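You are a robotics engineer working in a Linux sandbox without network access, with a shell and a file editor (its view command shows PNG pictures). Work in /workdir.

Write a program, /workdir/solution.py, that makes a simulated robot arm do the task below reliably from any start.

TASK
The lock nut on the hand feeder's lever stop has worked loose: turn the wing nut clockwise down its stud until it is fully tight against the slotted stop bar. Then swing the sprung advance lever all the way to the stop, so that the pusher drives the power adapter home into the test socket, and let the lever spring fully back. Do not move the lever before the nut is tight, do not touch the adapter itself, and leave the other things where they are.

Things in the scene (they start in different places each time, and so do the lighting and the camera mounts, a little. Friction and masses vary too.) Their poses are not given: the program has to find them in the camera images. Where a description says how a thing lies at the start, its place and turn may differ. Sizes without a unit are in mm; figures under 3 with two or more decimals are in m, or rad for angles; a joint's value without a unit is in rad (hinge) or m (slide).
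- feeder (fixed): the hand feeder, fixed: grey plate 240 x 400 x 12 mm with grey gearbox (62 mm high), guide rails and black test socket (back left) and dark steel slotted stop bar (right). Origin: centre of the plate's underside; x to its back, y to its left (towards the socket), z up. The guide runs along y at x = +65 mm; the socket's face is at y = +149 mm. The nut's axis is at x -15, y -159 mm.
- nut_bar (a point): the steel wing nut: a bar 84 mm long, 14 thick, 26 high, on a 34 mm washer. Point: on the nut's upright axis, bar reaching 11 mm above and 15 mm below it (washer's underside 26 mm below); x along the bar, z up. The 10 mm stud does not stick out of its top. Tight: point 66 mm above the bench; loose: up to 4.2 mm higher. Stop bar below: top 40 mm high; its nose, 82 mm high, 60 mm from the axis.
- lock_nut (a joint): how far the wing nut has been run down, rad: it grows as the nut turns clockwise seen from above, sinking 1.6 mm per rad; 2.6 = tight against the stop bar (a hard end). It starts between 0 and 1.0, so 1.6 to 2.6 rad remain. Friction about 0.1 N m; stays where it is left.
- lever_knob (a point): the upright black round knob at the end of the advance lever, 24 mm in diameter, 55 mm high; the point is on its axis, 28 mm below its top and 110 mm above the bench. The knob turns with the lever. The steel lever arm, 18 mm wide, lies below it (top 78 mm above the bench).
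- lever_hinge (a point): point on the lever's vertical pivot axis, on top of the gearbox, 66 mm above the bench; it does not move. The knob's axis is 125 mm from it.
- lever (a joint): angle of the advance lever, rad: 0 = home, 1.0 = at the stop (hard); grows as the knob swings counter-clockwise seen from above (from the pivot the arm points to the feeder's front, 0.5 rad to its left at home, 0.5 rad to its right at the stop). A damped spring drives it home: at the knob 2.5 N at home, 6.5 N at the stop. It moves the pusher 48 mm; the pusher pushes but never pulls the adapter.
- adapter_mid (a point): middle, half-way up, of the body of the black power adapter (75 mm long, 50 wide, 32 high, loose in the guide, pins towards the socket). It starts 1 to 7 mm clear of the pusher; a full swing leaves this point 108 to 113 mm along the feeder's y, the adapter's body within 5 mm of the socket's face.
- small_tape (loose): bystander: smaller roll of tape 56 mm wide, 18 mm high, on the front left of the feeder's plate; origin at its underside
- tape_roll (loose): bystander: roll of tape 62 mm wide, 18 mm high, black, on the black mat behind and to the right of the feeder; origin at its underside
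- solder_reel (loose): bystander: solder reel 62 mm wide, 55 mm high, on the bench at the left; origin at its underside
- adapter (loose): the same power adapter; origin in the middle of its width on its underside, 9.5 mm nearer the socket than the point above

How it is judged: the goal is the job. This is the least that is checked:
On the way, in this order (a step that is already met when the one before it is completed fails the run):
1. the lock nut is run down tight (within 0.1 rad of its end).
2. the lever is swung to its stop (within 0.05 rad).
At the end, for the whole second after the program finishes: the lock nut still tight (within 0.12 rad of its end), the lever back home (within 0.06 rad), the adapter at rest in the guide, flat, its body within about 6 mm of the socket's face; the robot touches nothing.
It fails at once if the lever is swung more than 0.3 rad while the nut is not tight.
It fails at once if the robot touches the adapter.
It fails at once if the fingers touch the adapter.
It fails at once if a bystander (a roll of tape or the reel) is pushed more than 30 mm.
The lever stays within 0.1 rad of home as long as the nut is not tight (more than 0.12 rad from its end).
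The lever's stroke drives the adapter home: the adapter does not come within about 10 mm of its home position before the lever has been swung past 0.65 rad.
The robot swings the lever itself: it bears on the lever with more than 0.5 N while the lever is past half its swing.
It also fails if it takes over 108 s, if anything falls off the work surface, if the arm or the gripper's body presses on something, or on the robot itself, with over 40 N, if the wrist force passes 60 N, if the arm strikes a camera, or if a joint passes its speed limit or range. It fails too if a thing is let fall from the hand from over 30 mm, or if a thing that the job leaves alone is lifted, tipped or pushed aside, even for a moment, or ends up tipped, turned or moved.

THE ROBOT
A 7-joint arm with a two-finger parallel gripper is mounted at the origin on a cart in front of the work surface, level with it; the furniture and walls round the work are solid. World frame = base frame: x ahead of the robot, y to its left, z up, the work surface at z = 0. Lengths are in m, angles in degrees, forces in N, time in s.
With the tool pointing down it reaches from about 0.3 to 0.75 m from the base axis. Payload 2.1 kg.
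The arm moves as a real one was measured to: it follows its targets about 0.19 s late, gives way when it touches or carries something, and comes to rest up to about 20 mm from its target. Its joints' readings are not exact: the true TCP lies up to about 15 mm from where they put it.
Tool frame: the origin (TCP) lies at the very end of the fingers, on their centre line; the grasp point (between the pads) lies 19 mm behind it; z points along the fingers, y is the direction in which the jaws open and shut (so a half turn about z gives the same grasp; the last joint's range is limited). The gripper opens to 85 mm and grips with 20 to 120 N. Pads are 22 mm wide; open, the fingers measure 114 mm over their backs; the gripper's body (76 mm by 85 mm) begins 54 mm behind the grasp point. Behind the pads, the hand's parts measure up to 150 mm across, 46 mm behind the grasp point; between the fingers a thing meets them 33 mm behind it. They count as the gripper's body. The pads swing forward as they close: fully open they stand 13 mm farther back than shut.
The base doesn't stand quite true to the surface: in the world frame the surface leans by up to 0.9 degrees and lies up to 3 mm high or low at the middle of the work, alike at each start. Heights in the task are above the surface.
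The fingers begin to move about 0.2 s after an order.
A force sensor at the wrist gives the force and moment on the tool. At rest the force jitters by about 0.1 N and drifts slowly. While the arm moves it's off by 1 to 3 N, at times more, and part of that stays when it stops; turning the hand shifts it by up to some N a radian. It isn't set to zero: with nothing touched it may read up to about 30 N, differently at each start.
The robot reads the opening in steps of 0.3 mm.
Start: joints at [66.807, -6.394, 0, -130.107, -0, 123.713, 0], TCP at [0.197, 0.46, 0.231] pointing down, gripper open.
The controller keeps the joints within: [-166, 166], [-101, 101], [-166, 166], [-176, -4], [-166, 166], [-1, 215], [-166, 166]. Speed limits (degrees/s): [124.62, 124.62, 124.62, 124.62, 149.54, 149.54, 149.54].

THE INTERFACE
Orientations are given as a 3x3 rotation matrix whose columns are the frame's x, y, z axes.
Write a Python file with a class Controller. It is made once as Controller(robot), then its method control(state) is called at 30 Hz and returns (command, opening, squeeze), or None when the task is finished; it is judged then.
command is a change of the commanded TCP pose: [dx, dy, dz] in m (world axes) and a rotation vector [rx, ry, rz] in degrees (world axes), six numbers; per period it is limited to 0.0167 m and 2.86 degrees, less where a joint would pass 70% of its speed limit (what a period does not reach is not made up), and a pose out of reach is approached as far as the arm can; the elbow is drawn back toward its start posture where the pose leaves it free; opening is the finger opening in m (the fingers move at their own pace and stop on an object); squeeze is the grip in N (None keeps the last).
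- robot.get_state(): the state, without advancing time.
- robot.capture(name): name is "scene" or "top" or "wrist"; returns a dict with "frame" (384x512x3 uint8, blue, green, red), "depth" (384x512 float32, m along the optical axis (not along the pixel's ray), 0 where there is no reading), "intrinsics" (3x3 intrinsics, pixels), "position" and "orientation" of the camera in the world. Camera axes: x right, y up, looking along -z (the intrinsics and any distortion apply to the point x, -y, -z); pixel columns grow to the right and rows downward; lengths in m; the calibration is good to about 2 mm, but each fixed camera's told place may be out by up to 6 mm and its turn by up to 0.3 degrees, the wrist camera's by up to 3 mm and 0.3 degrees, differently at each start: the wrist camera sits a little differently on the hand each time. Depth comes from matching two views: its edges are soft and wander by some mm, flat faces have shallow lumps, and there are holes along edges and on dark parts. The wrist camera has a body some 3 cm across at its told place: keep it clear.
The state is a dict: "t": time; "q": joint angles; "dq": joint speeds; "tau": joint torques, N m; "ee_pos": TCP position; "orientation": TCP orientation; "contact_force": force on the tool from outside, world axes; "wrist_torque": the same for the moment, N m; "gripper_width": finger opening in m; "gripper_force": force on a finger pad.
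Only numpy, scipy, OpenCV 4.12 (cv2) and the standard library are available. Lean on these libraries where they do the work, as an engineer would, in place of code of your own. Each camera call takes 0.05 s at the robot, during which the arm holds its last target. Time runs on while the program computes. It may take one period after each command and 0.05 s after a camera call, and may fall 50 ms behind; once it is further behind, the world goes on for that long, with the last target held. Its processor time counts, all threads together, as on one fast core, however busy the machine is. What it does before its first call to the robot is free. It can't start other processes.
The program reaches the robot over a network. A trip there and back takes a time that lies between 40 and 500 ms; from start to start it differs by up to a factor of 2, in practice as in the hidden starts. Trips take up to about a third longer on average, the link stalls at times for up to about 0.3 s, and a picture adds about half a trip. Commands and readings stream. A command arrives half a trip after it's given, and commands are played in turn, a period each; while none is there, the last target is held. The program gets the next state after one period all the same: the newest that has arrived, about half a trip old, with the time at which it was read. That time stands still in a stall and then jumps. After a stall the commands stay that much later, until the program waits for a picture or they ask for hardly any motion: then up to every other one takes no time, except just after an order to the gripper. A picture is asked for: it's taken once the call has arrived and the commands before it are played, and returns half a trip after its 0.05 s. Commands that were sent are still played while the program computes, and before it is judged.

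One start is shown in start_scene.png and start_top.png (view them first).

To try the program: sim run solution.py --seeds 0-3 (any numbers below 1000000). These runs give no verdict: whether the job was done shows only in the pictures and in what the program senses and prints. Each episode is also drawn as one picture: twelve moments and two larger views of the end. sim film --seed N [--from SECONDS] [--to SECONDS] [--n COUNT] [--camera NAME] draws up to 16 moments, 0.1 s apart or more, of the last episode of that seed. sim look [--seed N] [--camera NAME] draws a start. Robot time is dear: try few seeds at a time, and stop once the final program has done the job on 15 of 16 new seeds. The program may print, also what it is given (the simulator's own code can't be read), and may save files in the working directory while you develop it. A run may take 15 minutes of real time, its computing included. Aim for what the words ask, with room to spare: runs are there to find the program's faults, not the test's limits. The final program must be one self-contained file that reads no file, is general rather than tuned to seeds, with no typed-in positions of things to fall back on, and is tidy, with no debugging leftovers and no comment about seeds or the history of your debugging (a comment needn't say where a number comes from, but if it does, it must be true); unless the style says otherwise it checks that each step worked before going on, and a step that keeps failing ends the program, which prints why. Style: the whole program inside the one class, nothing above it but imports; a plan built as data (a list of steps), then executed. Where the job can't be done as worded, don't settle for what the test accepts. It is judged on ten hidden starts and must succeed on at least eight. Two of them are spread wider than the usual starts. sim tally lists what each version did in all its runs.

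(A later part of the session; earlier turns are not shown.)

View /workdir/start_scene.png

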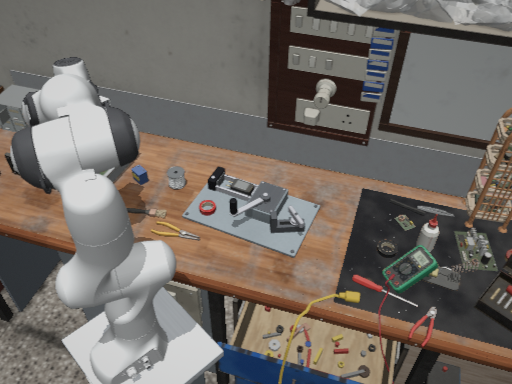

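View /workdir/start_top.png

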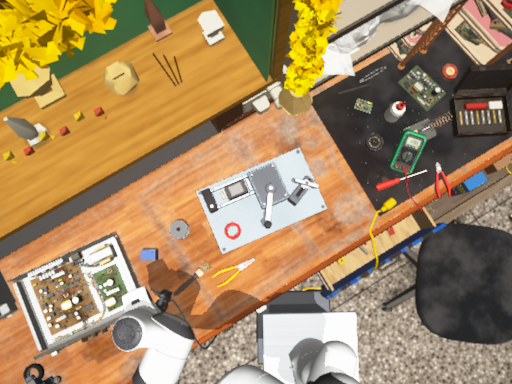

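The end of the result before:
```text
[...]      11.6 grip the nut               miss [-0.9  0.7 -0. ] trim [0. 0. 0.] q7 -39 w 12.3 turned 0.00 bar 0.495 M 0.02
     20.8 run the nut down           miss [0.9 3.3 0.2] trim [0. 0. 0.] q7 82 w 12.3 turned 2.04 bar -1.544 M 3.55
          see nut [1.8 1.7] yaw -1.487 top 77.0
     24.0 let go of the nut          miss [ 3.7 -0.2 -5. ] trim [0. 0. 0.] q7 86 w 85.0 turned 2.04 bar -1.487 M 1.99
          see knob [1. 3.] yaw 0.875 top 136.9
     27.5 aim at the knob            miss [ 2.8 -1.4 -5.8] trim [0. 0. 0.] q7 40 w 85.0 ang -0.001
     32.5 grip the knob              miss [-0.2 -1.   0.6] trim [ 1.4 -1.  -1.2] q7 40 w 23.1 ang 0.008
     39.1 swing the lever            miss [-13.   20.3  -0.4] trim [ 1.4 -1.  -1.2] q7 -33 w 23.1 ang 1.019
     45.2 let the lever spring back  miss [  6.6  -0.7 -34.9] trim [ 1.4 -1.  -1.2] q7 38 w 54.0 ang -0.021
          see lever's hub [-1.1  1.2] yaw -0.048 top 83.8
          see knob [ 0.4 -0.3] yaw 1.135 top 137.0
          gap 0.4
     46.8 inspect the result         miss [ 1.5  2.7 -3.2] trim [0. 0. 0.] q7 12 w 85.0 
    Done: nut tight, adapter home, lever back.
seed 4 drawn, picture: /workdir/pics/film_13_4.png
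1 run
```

```bash
cd /workdir; sim run solution.py --seeds 100-107
```

```text
seed 100: ran (49.65 s, 0.23 s of it while the program computed)
  peaks (forces smoothed over 0.04 s; joint_speed as a share of its limit): {'wrist_N': 18.63, 'joint_speed': 0.56}
  printed:
    Done: nut tight, adapter home, lever back.
seed 101: ran (49.77 s, 0.33 s of it while the program computed)
  peaks (forces smoothed over 0.04 s; joint_speed as a share of its limit): {'wrist_N': 16.22, 'joint_speed': 0.54}
  printed:
    Done: nut tight, adapter home, lever back.
seed 102: ran (48.82 s, 0.42 s of it while the program computed)
  peaks (forces smoothed over 0.04 s; joint_speed as a share of its limit): {'wrist_N': 17.67, 'joint_speed': 0.5}
  printed:
    Done: nut tight, adapter home, lever back.
seed 103: ran (48.76 s, 0.37 s of it while the program computed)
  peaks (forces smoothed over 0.04 s; joint_speed as a share of its limit): {'wrist_N': 18.14, 'joint_speed': 0.5}
  printed:
    Done: nut tight, adapter home, lever back.
seed 104: ran (48.2 s, 0.46 s of it while the program computed)
  peaks (forces smoothed over 0.04 s; joint_speed as a share of its limit): {'wrist_N': 17.69, 'joint_speed': 0.58}
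  printed:
    Done: nut tight, adapter home, lever back.
seed 105: ran (50.11 s, 0.29 s of it while the program computed)
  peaks (forces smoothed over 0.04 s; joint_speed as a share of its limit): {'wrist_N': 17.43, 'joint_speed': 0.4}
  printed:
    Done: nut tight, adapter home, lever back.
seed 106: ran (50.73 s, 0.53 s of it while the program computed)
  peaks (forces smoothed over 0.04 s; joint_speed as a share of its limit): {'wrist_N': 17.62, 'joint_speed': 0.44}
  printed:
    Done: nut tight, adapter home, lever back.
seed 107: ran (48.97 s, 0.71 s of it while the program computed)
  peaks (forces smoothed over 0.04 s; joint_speed as a share of its limit): {'wrist_N': 19.47, 'joint_speed': 0.36}
  printed:
    Done: nut tight, adapter home, lever back.
seed 100 drawn, picture: /workdir/pics/film_21_100.png
seed 101 drawn, picture: /workdir/pics/film_21_101.png
seed 102 drawn, picture: /workdir/pics/film_21_102.png
seed 103 drawn, picture: /workdir/pics/film_21_103.png
seed 104 drawn, picture: /workdir/pics/film_21_104.png
seed 105 drawn, picture: /workdir/pics/film_21_105.png
seed 106 drawn, picture: /workdir/pics/film_21_106.png
seed 107 drawn, picture: /workdir/pics/film_21_107.png
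8 run
```

```bash
cd /workdir; sim run solution.py --seeds 108-115; python3 - <<'E'
import cv2,glob,numpy as np
fs=sorted(glob.glob('pics/film_*_1[01][0-9].png'),key=lambda f:f[-7:])
ims=[cv2.imread(f)[675:,:600] for f in fs];print(len(ims))
cv2.imwrite('a.png',cv2.resize(np.vstack([np.hstack(ims[i:i+4]) for i in range(0,16,4)]),None,fx=.8,fy=.8,interpolation=cv2.INTER_AREA))
E
sim tally; sed -n 255,600p solution.py
```

View /workdir/a.png

```text
seed 108: ran (47.38 s, 0.39 s of it while the program computed)
  peaks (forces smoothed over 0.04 s; joint_speed as a share of its limit): {'wrist_N': 17.39, 'joint_speed': 0.41}
  printed:
    Done: nut tight, adapter home, lever back.
seed 109: ran (48.97 s, 0.38 s of it while the program computed)
  peaks (forces smoothed over 0.04 s; joint_speed as a share of its limit): {'wrist_N': 18.26, 'joint_speed': 0.55}
  printed:
    Done: nut tight, adapter home, lever back.
seed 110: ran (49.69 s, 0.31 s of it while the program computed)
  peaks (forces smoothed over 0.04 s; joint_speed as a share of its limit): {'wrist_N': 19.35, 'joint_speed': 0.57}
  printed:
    Done: nut tight, adapter home, lever back.
seed 111: ran (51.2 s, 0.46 s of it while the program computed)
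  peaks (forces smoothed over 0.04 s; joint_speed as a share of its limit): {'wrist_N': 17.41, 'joint_speed': 0.52}
  printed:
    Done: nut tight, adapter home, lever back.
seed 112: ran (50.82 s, 0.38 s of it while the program computed)
  peaks (forces smoothed over 0.04 s; joint_speed as a share of its limit): {'wrist_N': 19.2, 'joint_speed': 0.44}
  printed:
    Done: nut tight, adapter home, lever back.
seed 113: ran (48.75 s, 0.28 s of it while the program computed)
  peaks (forces smoothed over 0.04 s; joint_speed as a share of its limit): {'wrist_N': 18.04, 'joint_speed': 0.37}
  printed:
    Done: nut tight, adapter home, lever back.
seed 114: ran (50.84 s, 0.32 s of it while the program computed)
  peaks (forces smoothed over 0.04 s; joint_speed as a share of its limit): {'wrist_N': 18.79, 'joint_speed': 0.53}
  printed:
    Done: nut tight, adapter home, lever back.
seed 115: ran (48.43 s, 0.25 s of it while the program computed)
  peaks (forces smoothed over 0.04 s; joint_speed as a share of its limit): {'wrist_N': 17.59, 'joint_speed': 0.53}
  printed:
    Done: nut tight, adapter home, lever back.
seed 108 drawn, picture: /workdir/pics/film_29_108.png
seed 109 drawn, picture: /workdir/pics/film_29_109.png
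seed 110 drawn, picture: /workdir/pics/film_29_110.png
seed 111 drawn, picture: /workdir/pics/film_29_111.png
seed 112 drawn, picture: /workdir/pics/film_29_112.png
seed 113 drawn, picture: /workdir/pics/film_29_113.png
seed 114 drawn, picture: /workdir/pics/film_29_114.png
seed 115 drawn, picture: /workdir/pics/film_29_115.png
8 run
16
version 1, probe.py: 4 runs, on seeds 0-3; peak wrist force 0 N, highest fall 0 mm, largest shift of a thing to be left alone 0 mm
version 2, probe2.py: 2 runs, on seeds 0-1; peak wrist force 1 N, highest fall 0 mm, largest shift of a thing to be left alone 0 mm
version 3, dev.py: 1 runs, on seeds 0; peak wrist force 17 N, highest fall 0 mm, largest shift of a thing to be left alone 0 mm
version 4, dev.py: 4 runs, on seeds 1-4; peak wrist force 22 N, highest fall 0 mm, largest shift of a thing to be left alone 0 mm
version 5, fault.py: 1 runs, on seeds 5; peak wrist force 18 N, highest fall 0 mm, largest shift of a thing to be left alone 0 mm
version 6, fault.py: 1 runs, on seeds 4; peak wrist force 14 N, highest fall 0 mm, largest shift of a thing to be left alone 0 mm
version 7, solution.py as it stands: 16 runs, on seeds 100-115; peak wrist force 20 N, highest fall 0 mm, largest shift of a thing to be left alone 0 mm

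    def command(self, point, yaw):
        """The command that sets the arm's target to a goal, hand square to the plate."""
        self.goal = np.array(point, float), yaw
        return self.send(self.to_world(point) + self.trim_position,
                         self.trim_rotation * self.hand_rotation(yaw))

    def send(self, position, rotation):
        change = np.concatenate([position - self.sent_position,
                                 (rotation * self.sent_rotation.inv()).as_rotvec(degrees=True)])
        self.sent_position, self.sent_rotation = position, rotation
        return change

    def hold(self, seconds):
        for _ in range(round(seconds / self.PERIOD)):
            yield np.zeros(6)

    def settle(self):
        yield from self.hold(0.7)
        deadline = self.state["t"] + 1.0
        while (self.speed() > 0.002 or self.yaw_rate() > 0.02) and self.state["t"] < deadline:
            yield np.zeros(6)

    def ramp(self, seconds):
        """Shares of a move, one for each period, that start and end gently."""
        share = np.linspace(0, 1, int(max(seconds, 0.25) / self.PERIOD) + 1)[1:]
        return share * share * (3 - 2 * share)

    def glide(self, point, yaw, speed=0.16):
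        """Move straight to a goal; yaw is not wrapped, so the wrist turns as asked."""
        point = np.array(point, float)
        start = self.to_feeder(self.sent_position - self.trim_position)
        rotation = self.trim_rotation.inv() * self.sent_rotation
        start_yaw = self.yaw_of(rotation)
        lean = (rotation * self.hand_rotation(start_yaw).inv()).as_rotvec()
        seconds = max(np.linalg.norm(point - start) / speed, abs(yaw - start_yaw) / 0.8)
        for share in self.ramp(seconds):
            self.goal = start + share * (point - start), start_yaw + share * (yaw - start_yaw)
            yield self.send(self.to_world(self.goal[0]) + self.trim_position,
                            self.trim_rotation * Rotation.from_rotvec((1 - share) * lean)
                            * self.hand_rotation(self.goal[1]))

    def rise(self, height):
        point, yaw = self.goal
        if point[2] < height:
            yield from self.glide([*point[:2], height], yaw, speed=0.08)

    def travel(self, point, yaw):
        """Go to a goal by way of the height that clears the whole feeder."""
        if np.linalg.norm(self.to_feeder(self.sent_position)[:2] - point[:2]) > 0.03:
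            if self.goal is not None:
                yield from self.rise(self.TRAVEL_HEIGHT)
            self.clear_trim()
            yield from self.glide([*point[:2], max(point[2], self.TRAVEL_HEIGHT)], yaw)
        self.clear_trim()
        yield from self.glide(point, yaw)

    def clear_trim(self):
        self.trim_position, self.trim_rotation = np.zeros(3), Rotation.identity()

    def place(self, point, yaw, tolerance, speed):
        """Glide to a goal and trim the target until the arm really rests there."""
        for _ in range(5):
            for command in chain(self.glide(point, yaw, speed), self.settle()):
                yield command
                self.require(np.linalg.norm(self.contact()[0]) < self.BUMP_FORCE,
                             "the hand met something")
            miss = self.to_world(point) - self.state["ee_pos"]
            if np.linalg.norm(miss) < tolerance:
                return
            twist = self.hand_rotation(yaw) * Rotation.from_matrix(self.state["orientation"]).inv()
            self.trim_position = self.trim_position + 0.9 * miss
            self.trim_rotation = Rotation.from_rotvec(0.7 * twist.as_rotvec()) * self.trim_rotation
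        self.require(np.linalg.norm(miss) < 0.005,
                     f"the hand stays {np.linalg.norm(miss) * 1e3:.0f} mm off its goal")

    def command_on_arc(self, angle):
        return self.command([*self.knob_at(angle), self.goal[0][2]],
                            self.lever_yaw(min(angle, self.LEVER_STROKE)))

    def follow_arc(self, angle):
        start = self.lever_angle(self.goal[0])
        for share in self.ramp(abs(angle - start) / 0.35):
            yield self.command_on_arc(start + share * (angle - start))

    def lower_jaws(self, centre, top, depth, yaw, opening):
        """Centre the half-open jaws above a thing and lower them round it."""
        self.opening = opening
        self.free_force, self.free_torque = self.sensor()
        yield from self.place([*centre, top + 0.025], yaw, 0.004, speed=0.08)
        yield from self.place([*centre, top - depth], yaw, 0.002, speed=0.04)
        self.free_force, self.free_torque = self.sensor()

    def close_jaws(self, name, thickness, squeeze):
        self.holding, self.opening, self.squeeze = name, 0.0, squeeze
        width = yield from self.await_width(thickness)
        self.require(abs(width - thickness) < 0.004, f"the jaws closed to {width * 1e3:.0f} mm")

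    def open_jaws(self, opening):
        self.holding, self.opening = None, opening
        width = yield from self.await_width(opening)
        self.require(width > opening - 0.004, f"the jaws opened only to {width * 1e3:.0f} mm")

    def await_width(self, width):
        """Wait a while for the jaws to rest near a width; return the width they have."""
        deadline = self.state["t"] + 2.5
        while self.state["t"] < deadline and any(abs(state["gripper_width"] - width) >= 0.004
                                                 for state in self.recent):
            yield np.zeros(6)
        return self.state["gripper_width"]

    def withdraw(self):
        """Let go of whatever is held and rise clear of the feeder."""
        try:
            if self.holding == "knob":
                yield from self.ease_lever_back()
            elif self.holding == "nut":
                yield from self.open_jaws(self.NUT_OPENING)
            if self.goal is not None:
                yield from self.rise(self.TRAVEL_HEIGHT)
        except RuntimeError as error:
            print(f"Could not withdraw: {error}")
            return False
        return True

    # ---------------------------------------------------- frames and readings

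    def to_world(self, point):
        return self.origin + self.axes.apply(point)

    def to_feeder(self, points):
        return self.axes.apply(points - self.origin, inverse=True)

    def shift_frame(self, offset):
        self.origin = self.to_world(np.append(offset, 0.0))

    def hand_rotation(self, yaw):
        return self.axes * Rotation.from_euler("ZX", [yaw, np.pi])

    def yaw_of(self, rotation):
        """Heading of a tool frame's x axis, unwrapped about the last goal."""
        yaw = self.heading((self.axes.inv() * rotation).apply([1, 0, 0]))
        near = 0.0 if self.goal is None else self.goal[1]
        return near + (yaw - near + np.pi) % (2 * np.pi) - np.pi

    def hand_yaw(self):
        return self.yaw_of(Rotation.from_matrix(self.state["orientation"]))

    @staticmethod
    def heading(vector):
        return np.arctan2(vector[1], vector[0])

    @staticmethod
    def nearest_half_turn(angle, near):
        return near + (angle - near + np.pi / 2) % np.pi - np.pi / 2

    def knob_at(self, angle):
        direction = self.LEVER_HOME + angle
        return self.HINGE + self.LEVER_LENGTH * np.array([np.cos(direction), np.sin(direction)])

    def lever_yaw(self, angle):
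        return self.LEVER_HOME + angle - np.pi

    def lever_angle(self, knob):
        """The lever's angle when its knob is at the given point."""
        return self.heading(knob[:2] - self.HINGE) % (2 * np.pi) - self.LEVER_HOME

    def sensor(self):
        """The wrist sensor's force and moment, lightly smoothed, in the feeder's axes."""
        latest = list(self.recent)[-3:]
        return [self.axes.apply(np.mean([state[key] for state in latest], axis=0), inverse=True)
                for key in ("contact_force", "wrist_torque")]

    def contact(self):
        force, torque = self.sensor()
        return force - self.free_force, torque - self.free_torque

    def speed(self):
        old, new = self.recent[0], self.recent[-1]
        return np.linalg.norm(new["ee_pos"] - old["ee_pos"]) / (new["t"] - old["t"])

    def yaw_rate(self):
        old, new = self.recent[0], self.recent[-1]
        turn = Rotation.from_matrix(new["orientation"] @ old["orientation"].T)
        return turn.magnitude() / (new["t"] - old["t"])

    # ----------------------------------------------------------------- vision

    @staticmethod
    def world_points(picture):
        rows, columns = np.nonzero(picture["depth"])
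        depth = picture["depth"][rows, columns]
        (fx, _, cx), (_, fy, cy), _ = picture["intrinsics"]
        rays = np.column_stack([(columns - cx) / fx, (cy - rows) / fy, -np.ones(len(rows))])
        return (rays * depth[:, None]) @ picture["orientation"].T + picture["position"]

    def height_template(self, cell=0.005):
        """The feeder's relief seen from above: rows along x, columns along y."""
        x, y = np.mgrid[-26:27, -42:43] * cell
        heights = np.zeros(x.shape, np.float32)
        for x_from, x_to, y_from, y_to, top in self.BOXES:
            heights[(x > x_from) & (x < x_to) & (y > y_from) & (y < y_to)] = top
        discs = [(centre, 0.009, self.LEVER_TOP)
                 for centre in np.linspace(self.HINGE, self.knob_at(0.0), 30)]
        discs += [(self.NUT, 0.02, 0.07), (self.knob_at(0.0), self.KNOB_DIAMETER / 2, 0.1)]
        for (cx, cy), radius, top in discs:
            heights[np.hypot(x - cx, y - cy) < radius] = top
        return heights

    def match_template(self, points, cell=0.005):
        """Best score, place and yaw of the template anywhere within the arm's reach."""
        half = 200
        cells = np.round(points[:, :2] / cell).astype(int) + half
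        keep = ((cells >= 0) & (cells < 2 * half)).all(axis=1) & (points[:, 2] < 0.2)
        heights = np.full((2 * half, 2 * half), -np.inf, np.float32)
        np.maximum.at(heights, tuple(cells[keep].T), points[keep, 2])
        nearest = ndimage.distance_transform_edt(np.isinf(heights), return_distances=False,
                                                 return_indices=True)
        heights = np.clip(heights[tuple(nearest)], -0.01, 0.1)
        middle = np.array(self.template.shape) // 2
        rows, columns = np.indices(np.subtract(heights.shape, 2 * middle))
        reach = np.hypot(rows + middle[0] - half, columns + middle[1] - half) * cell
        in_reach = ((reach > 0.3) & (reach < 0.8)).astype(np.uint8)
        matches = []
        for degrees in range(-180, 180, 3):
            turn = cv2.getRotationMatrix2D((half, half), -degrees, 1.0)
            turned = cv2.warpAffine(heights, turn, heights.shape, borderMode=cv2.BORDER_REPLICATE)
            scores = cv2.matchTemplate(turned, self.template, cv2.TM_CCOEFF_NORMED)
            _, score, _, corner = cv2.minMaxLoc(scores, in_reach)
            column, row = cv2.invertAffineTransform(turn) @ [*(corner + middle[::-1]), 1]
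            matches.append((score, (np.array([row, column]) - half) * cell, np.radians(degrees)))
        return max(matches, key=lambda match: match[0])

    def look(self):
        """Take a wrist picture, level the frame on the plate, return feeder-frame points."""
        yield from self.settle()
        world = self.world_points(self.robot.capture("wrist"))
        points = self.to_feeder(world)
        plate = points[(np.abs(points - [0, 0, self.PLATE_TOP]) < [0.105, 0.185, 0.03]).all(axis=1)]
        self.require(len(plate) > 3000, "the plate is not in view")
        plate = plate[::4]
        terms = np.column_stack([plate[:, :2], np.ones(len(plate))])
        plane = np.array([0.0, 0.0, np.median(plate[:, 2])])
        for band in (0.005, 0.003, 0.0015):
            flat = np.abs(terms @ plane - plate[:, 2]) < band
            plane = np.linalg.lstsq(terms[flat], plate[flat, 2], rcond=None)[0]
        self.require(flat.mean() > 0.4, "the plate is not where it was expected")
        self.origin = self.to_world([0, 0, plane[2] - self.PLATE_TOP])
        self.axes = self.axes * Rotation.from_rotvec([plane[1], -plane[0], 0])
        return self.to_feeder(world)

    def see_top(self, points, name, near, heights, size, slack):
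        """Find a top face of about the given length and width within a band of heights.

        Returns its centre, the heading of its length and its height.
        """
        cell, half = 0.0005, 180
        band = points[(points[:, 2] > heights[0]) & (points[:, 2] < heights[1])
                      & (np.abs(points[:, :2] - near) < (half - 1) * cell).all(axis=1)]
        cells = np.round((band[:, :2] - near) / cell).astype(int) + half
        mask = np.zeros((2 * half, 2 * half), np.uint8)
        mask[cells[:, 1], cells[:, 0]] = 1
        for operation, width in ((cv2.MORPH_CLOSE, 7), (cv2.MORPH_OPEN, 9)):
            mask = cv2.morphologyEx(mask, operation,
                                    cv2.getStructuringElement(cv2.MORPH_ELLIPSE, (width, width)))
        count, labels = cv2.connectedComponents(mask)
        found = []
        for label in range(1, count):
            blob = (labels == label).astype(np.uint8)
            centre, sides, _ = cv2.minAreaRect(cv2.findNonZero(blob))
            offset = (np.array(centre) - half) * cell
            misfit = np.abs(np.sort(sides)[::-1] * cell - size).max()
            if misfit < slack and np.linalg.norm(offset) < 0.04:
                moments = cv2.moments(blob)
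                yaw = 0.5 * np.arctan2(2 * moments["mu11"], moments["mu20"] - moments["mu02"])
                top = np.percentile(band[blob[cells[:, 1], cells[:, 0]] > 0, 2], 75)
                found.append((near + offset, yaw, top))
        self.require(found, f"the {name} is not to be seen")
        return min(found, key=lambda face: np.linalg.norm(face[0] - near))

    def see_nut(self, points):
        return self.see_top(points, "nut", self.NUT, (0.071, 0.088),
                            (self.NUT_LENGTH, self.NUT_THICKNESS), 0.008)

    def see_knob(self, points):
        return self.see_top(points, "knob", self.knob_at(0.0),
                            (self.KNOB_TOP - 0.007, self.KNOB_TOP + 0.007),
                            (self.KNOB_DIAMETER, self.KNOB_DIAMETER), 0.007)[0]

    def see_hub(self, points):
        return self.see_top(points, "lever's hub", self.HINGE,
                            (self.HUB_TOP - 0.0035, self.HUB_TOP + 0.01),
                            (self.HUB_DIAMETER, self.HUB_DIAMETER), 0.008)[0]

    def see_adapter_gap(self, points):
        """Distance from the adapter's body to the socket's face."""
        x, y, z = points.T
        in_guide = (np.abs(x - self.GUIDE_X) < 0.018) & (y > 0.02) & (y < self.SOCKET_Y - 0.01)
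        top = y[in_guide & (np.abs(z - self.ADAPTER_TOP) < 0.004)]
        self.require(len(top) > 200, "the adapter is not to be seen")
        return self.SOCKET_Y - self.ADAPTER_LENGTH - np.percentile(top, 2)
```

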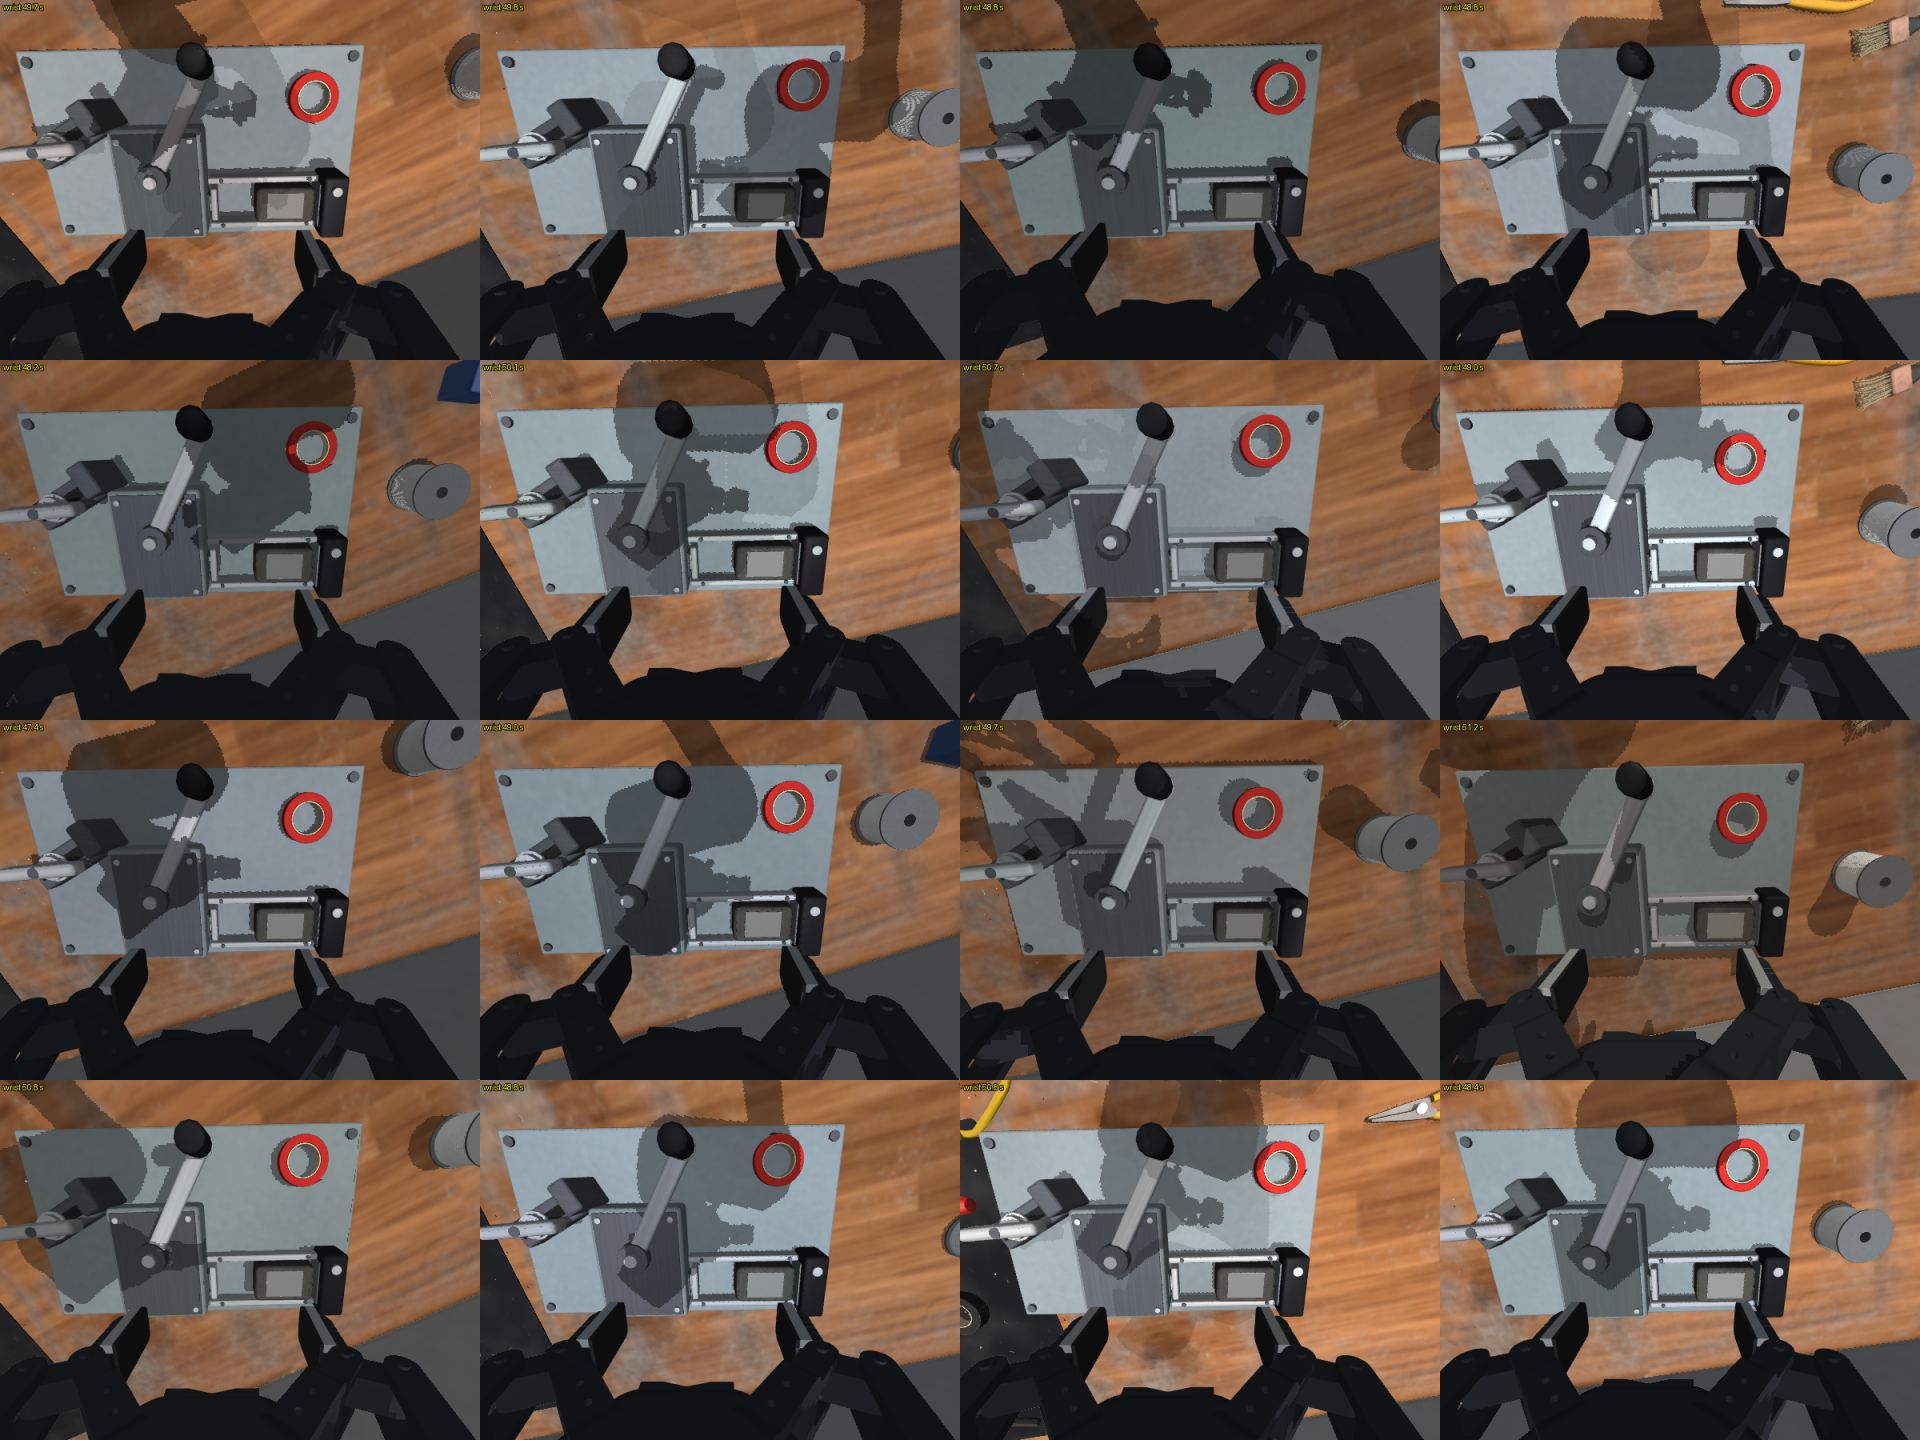

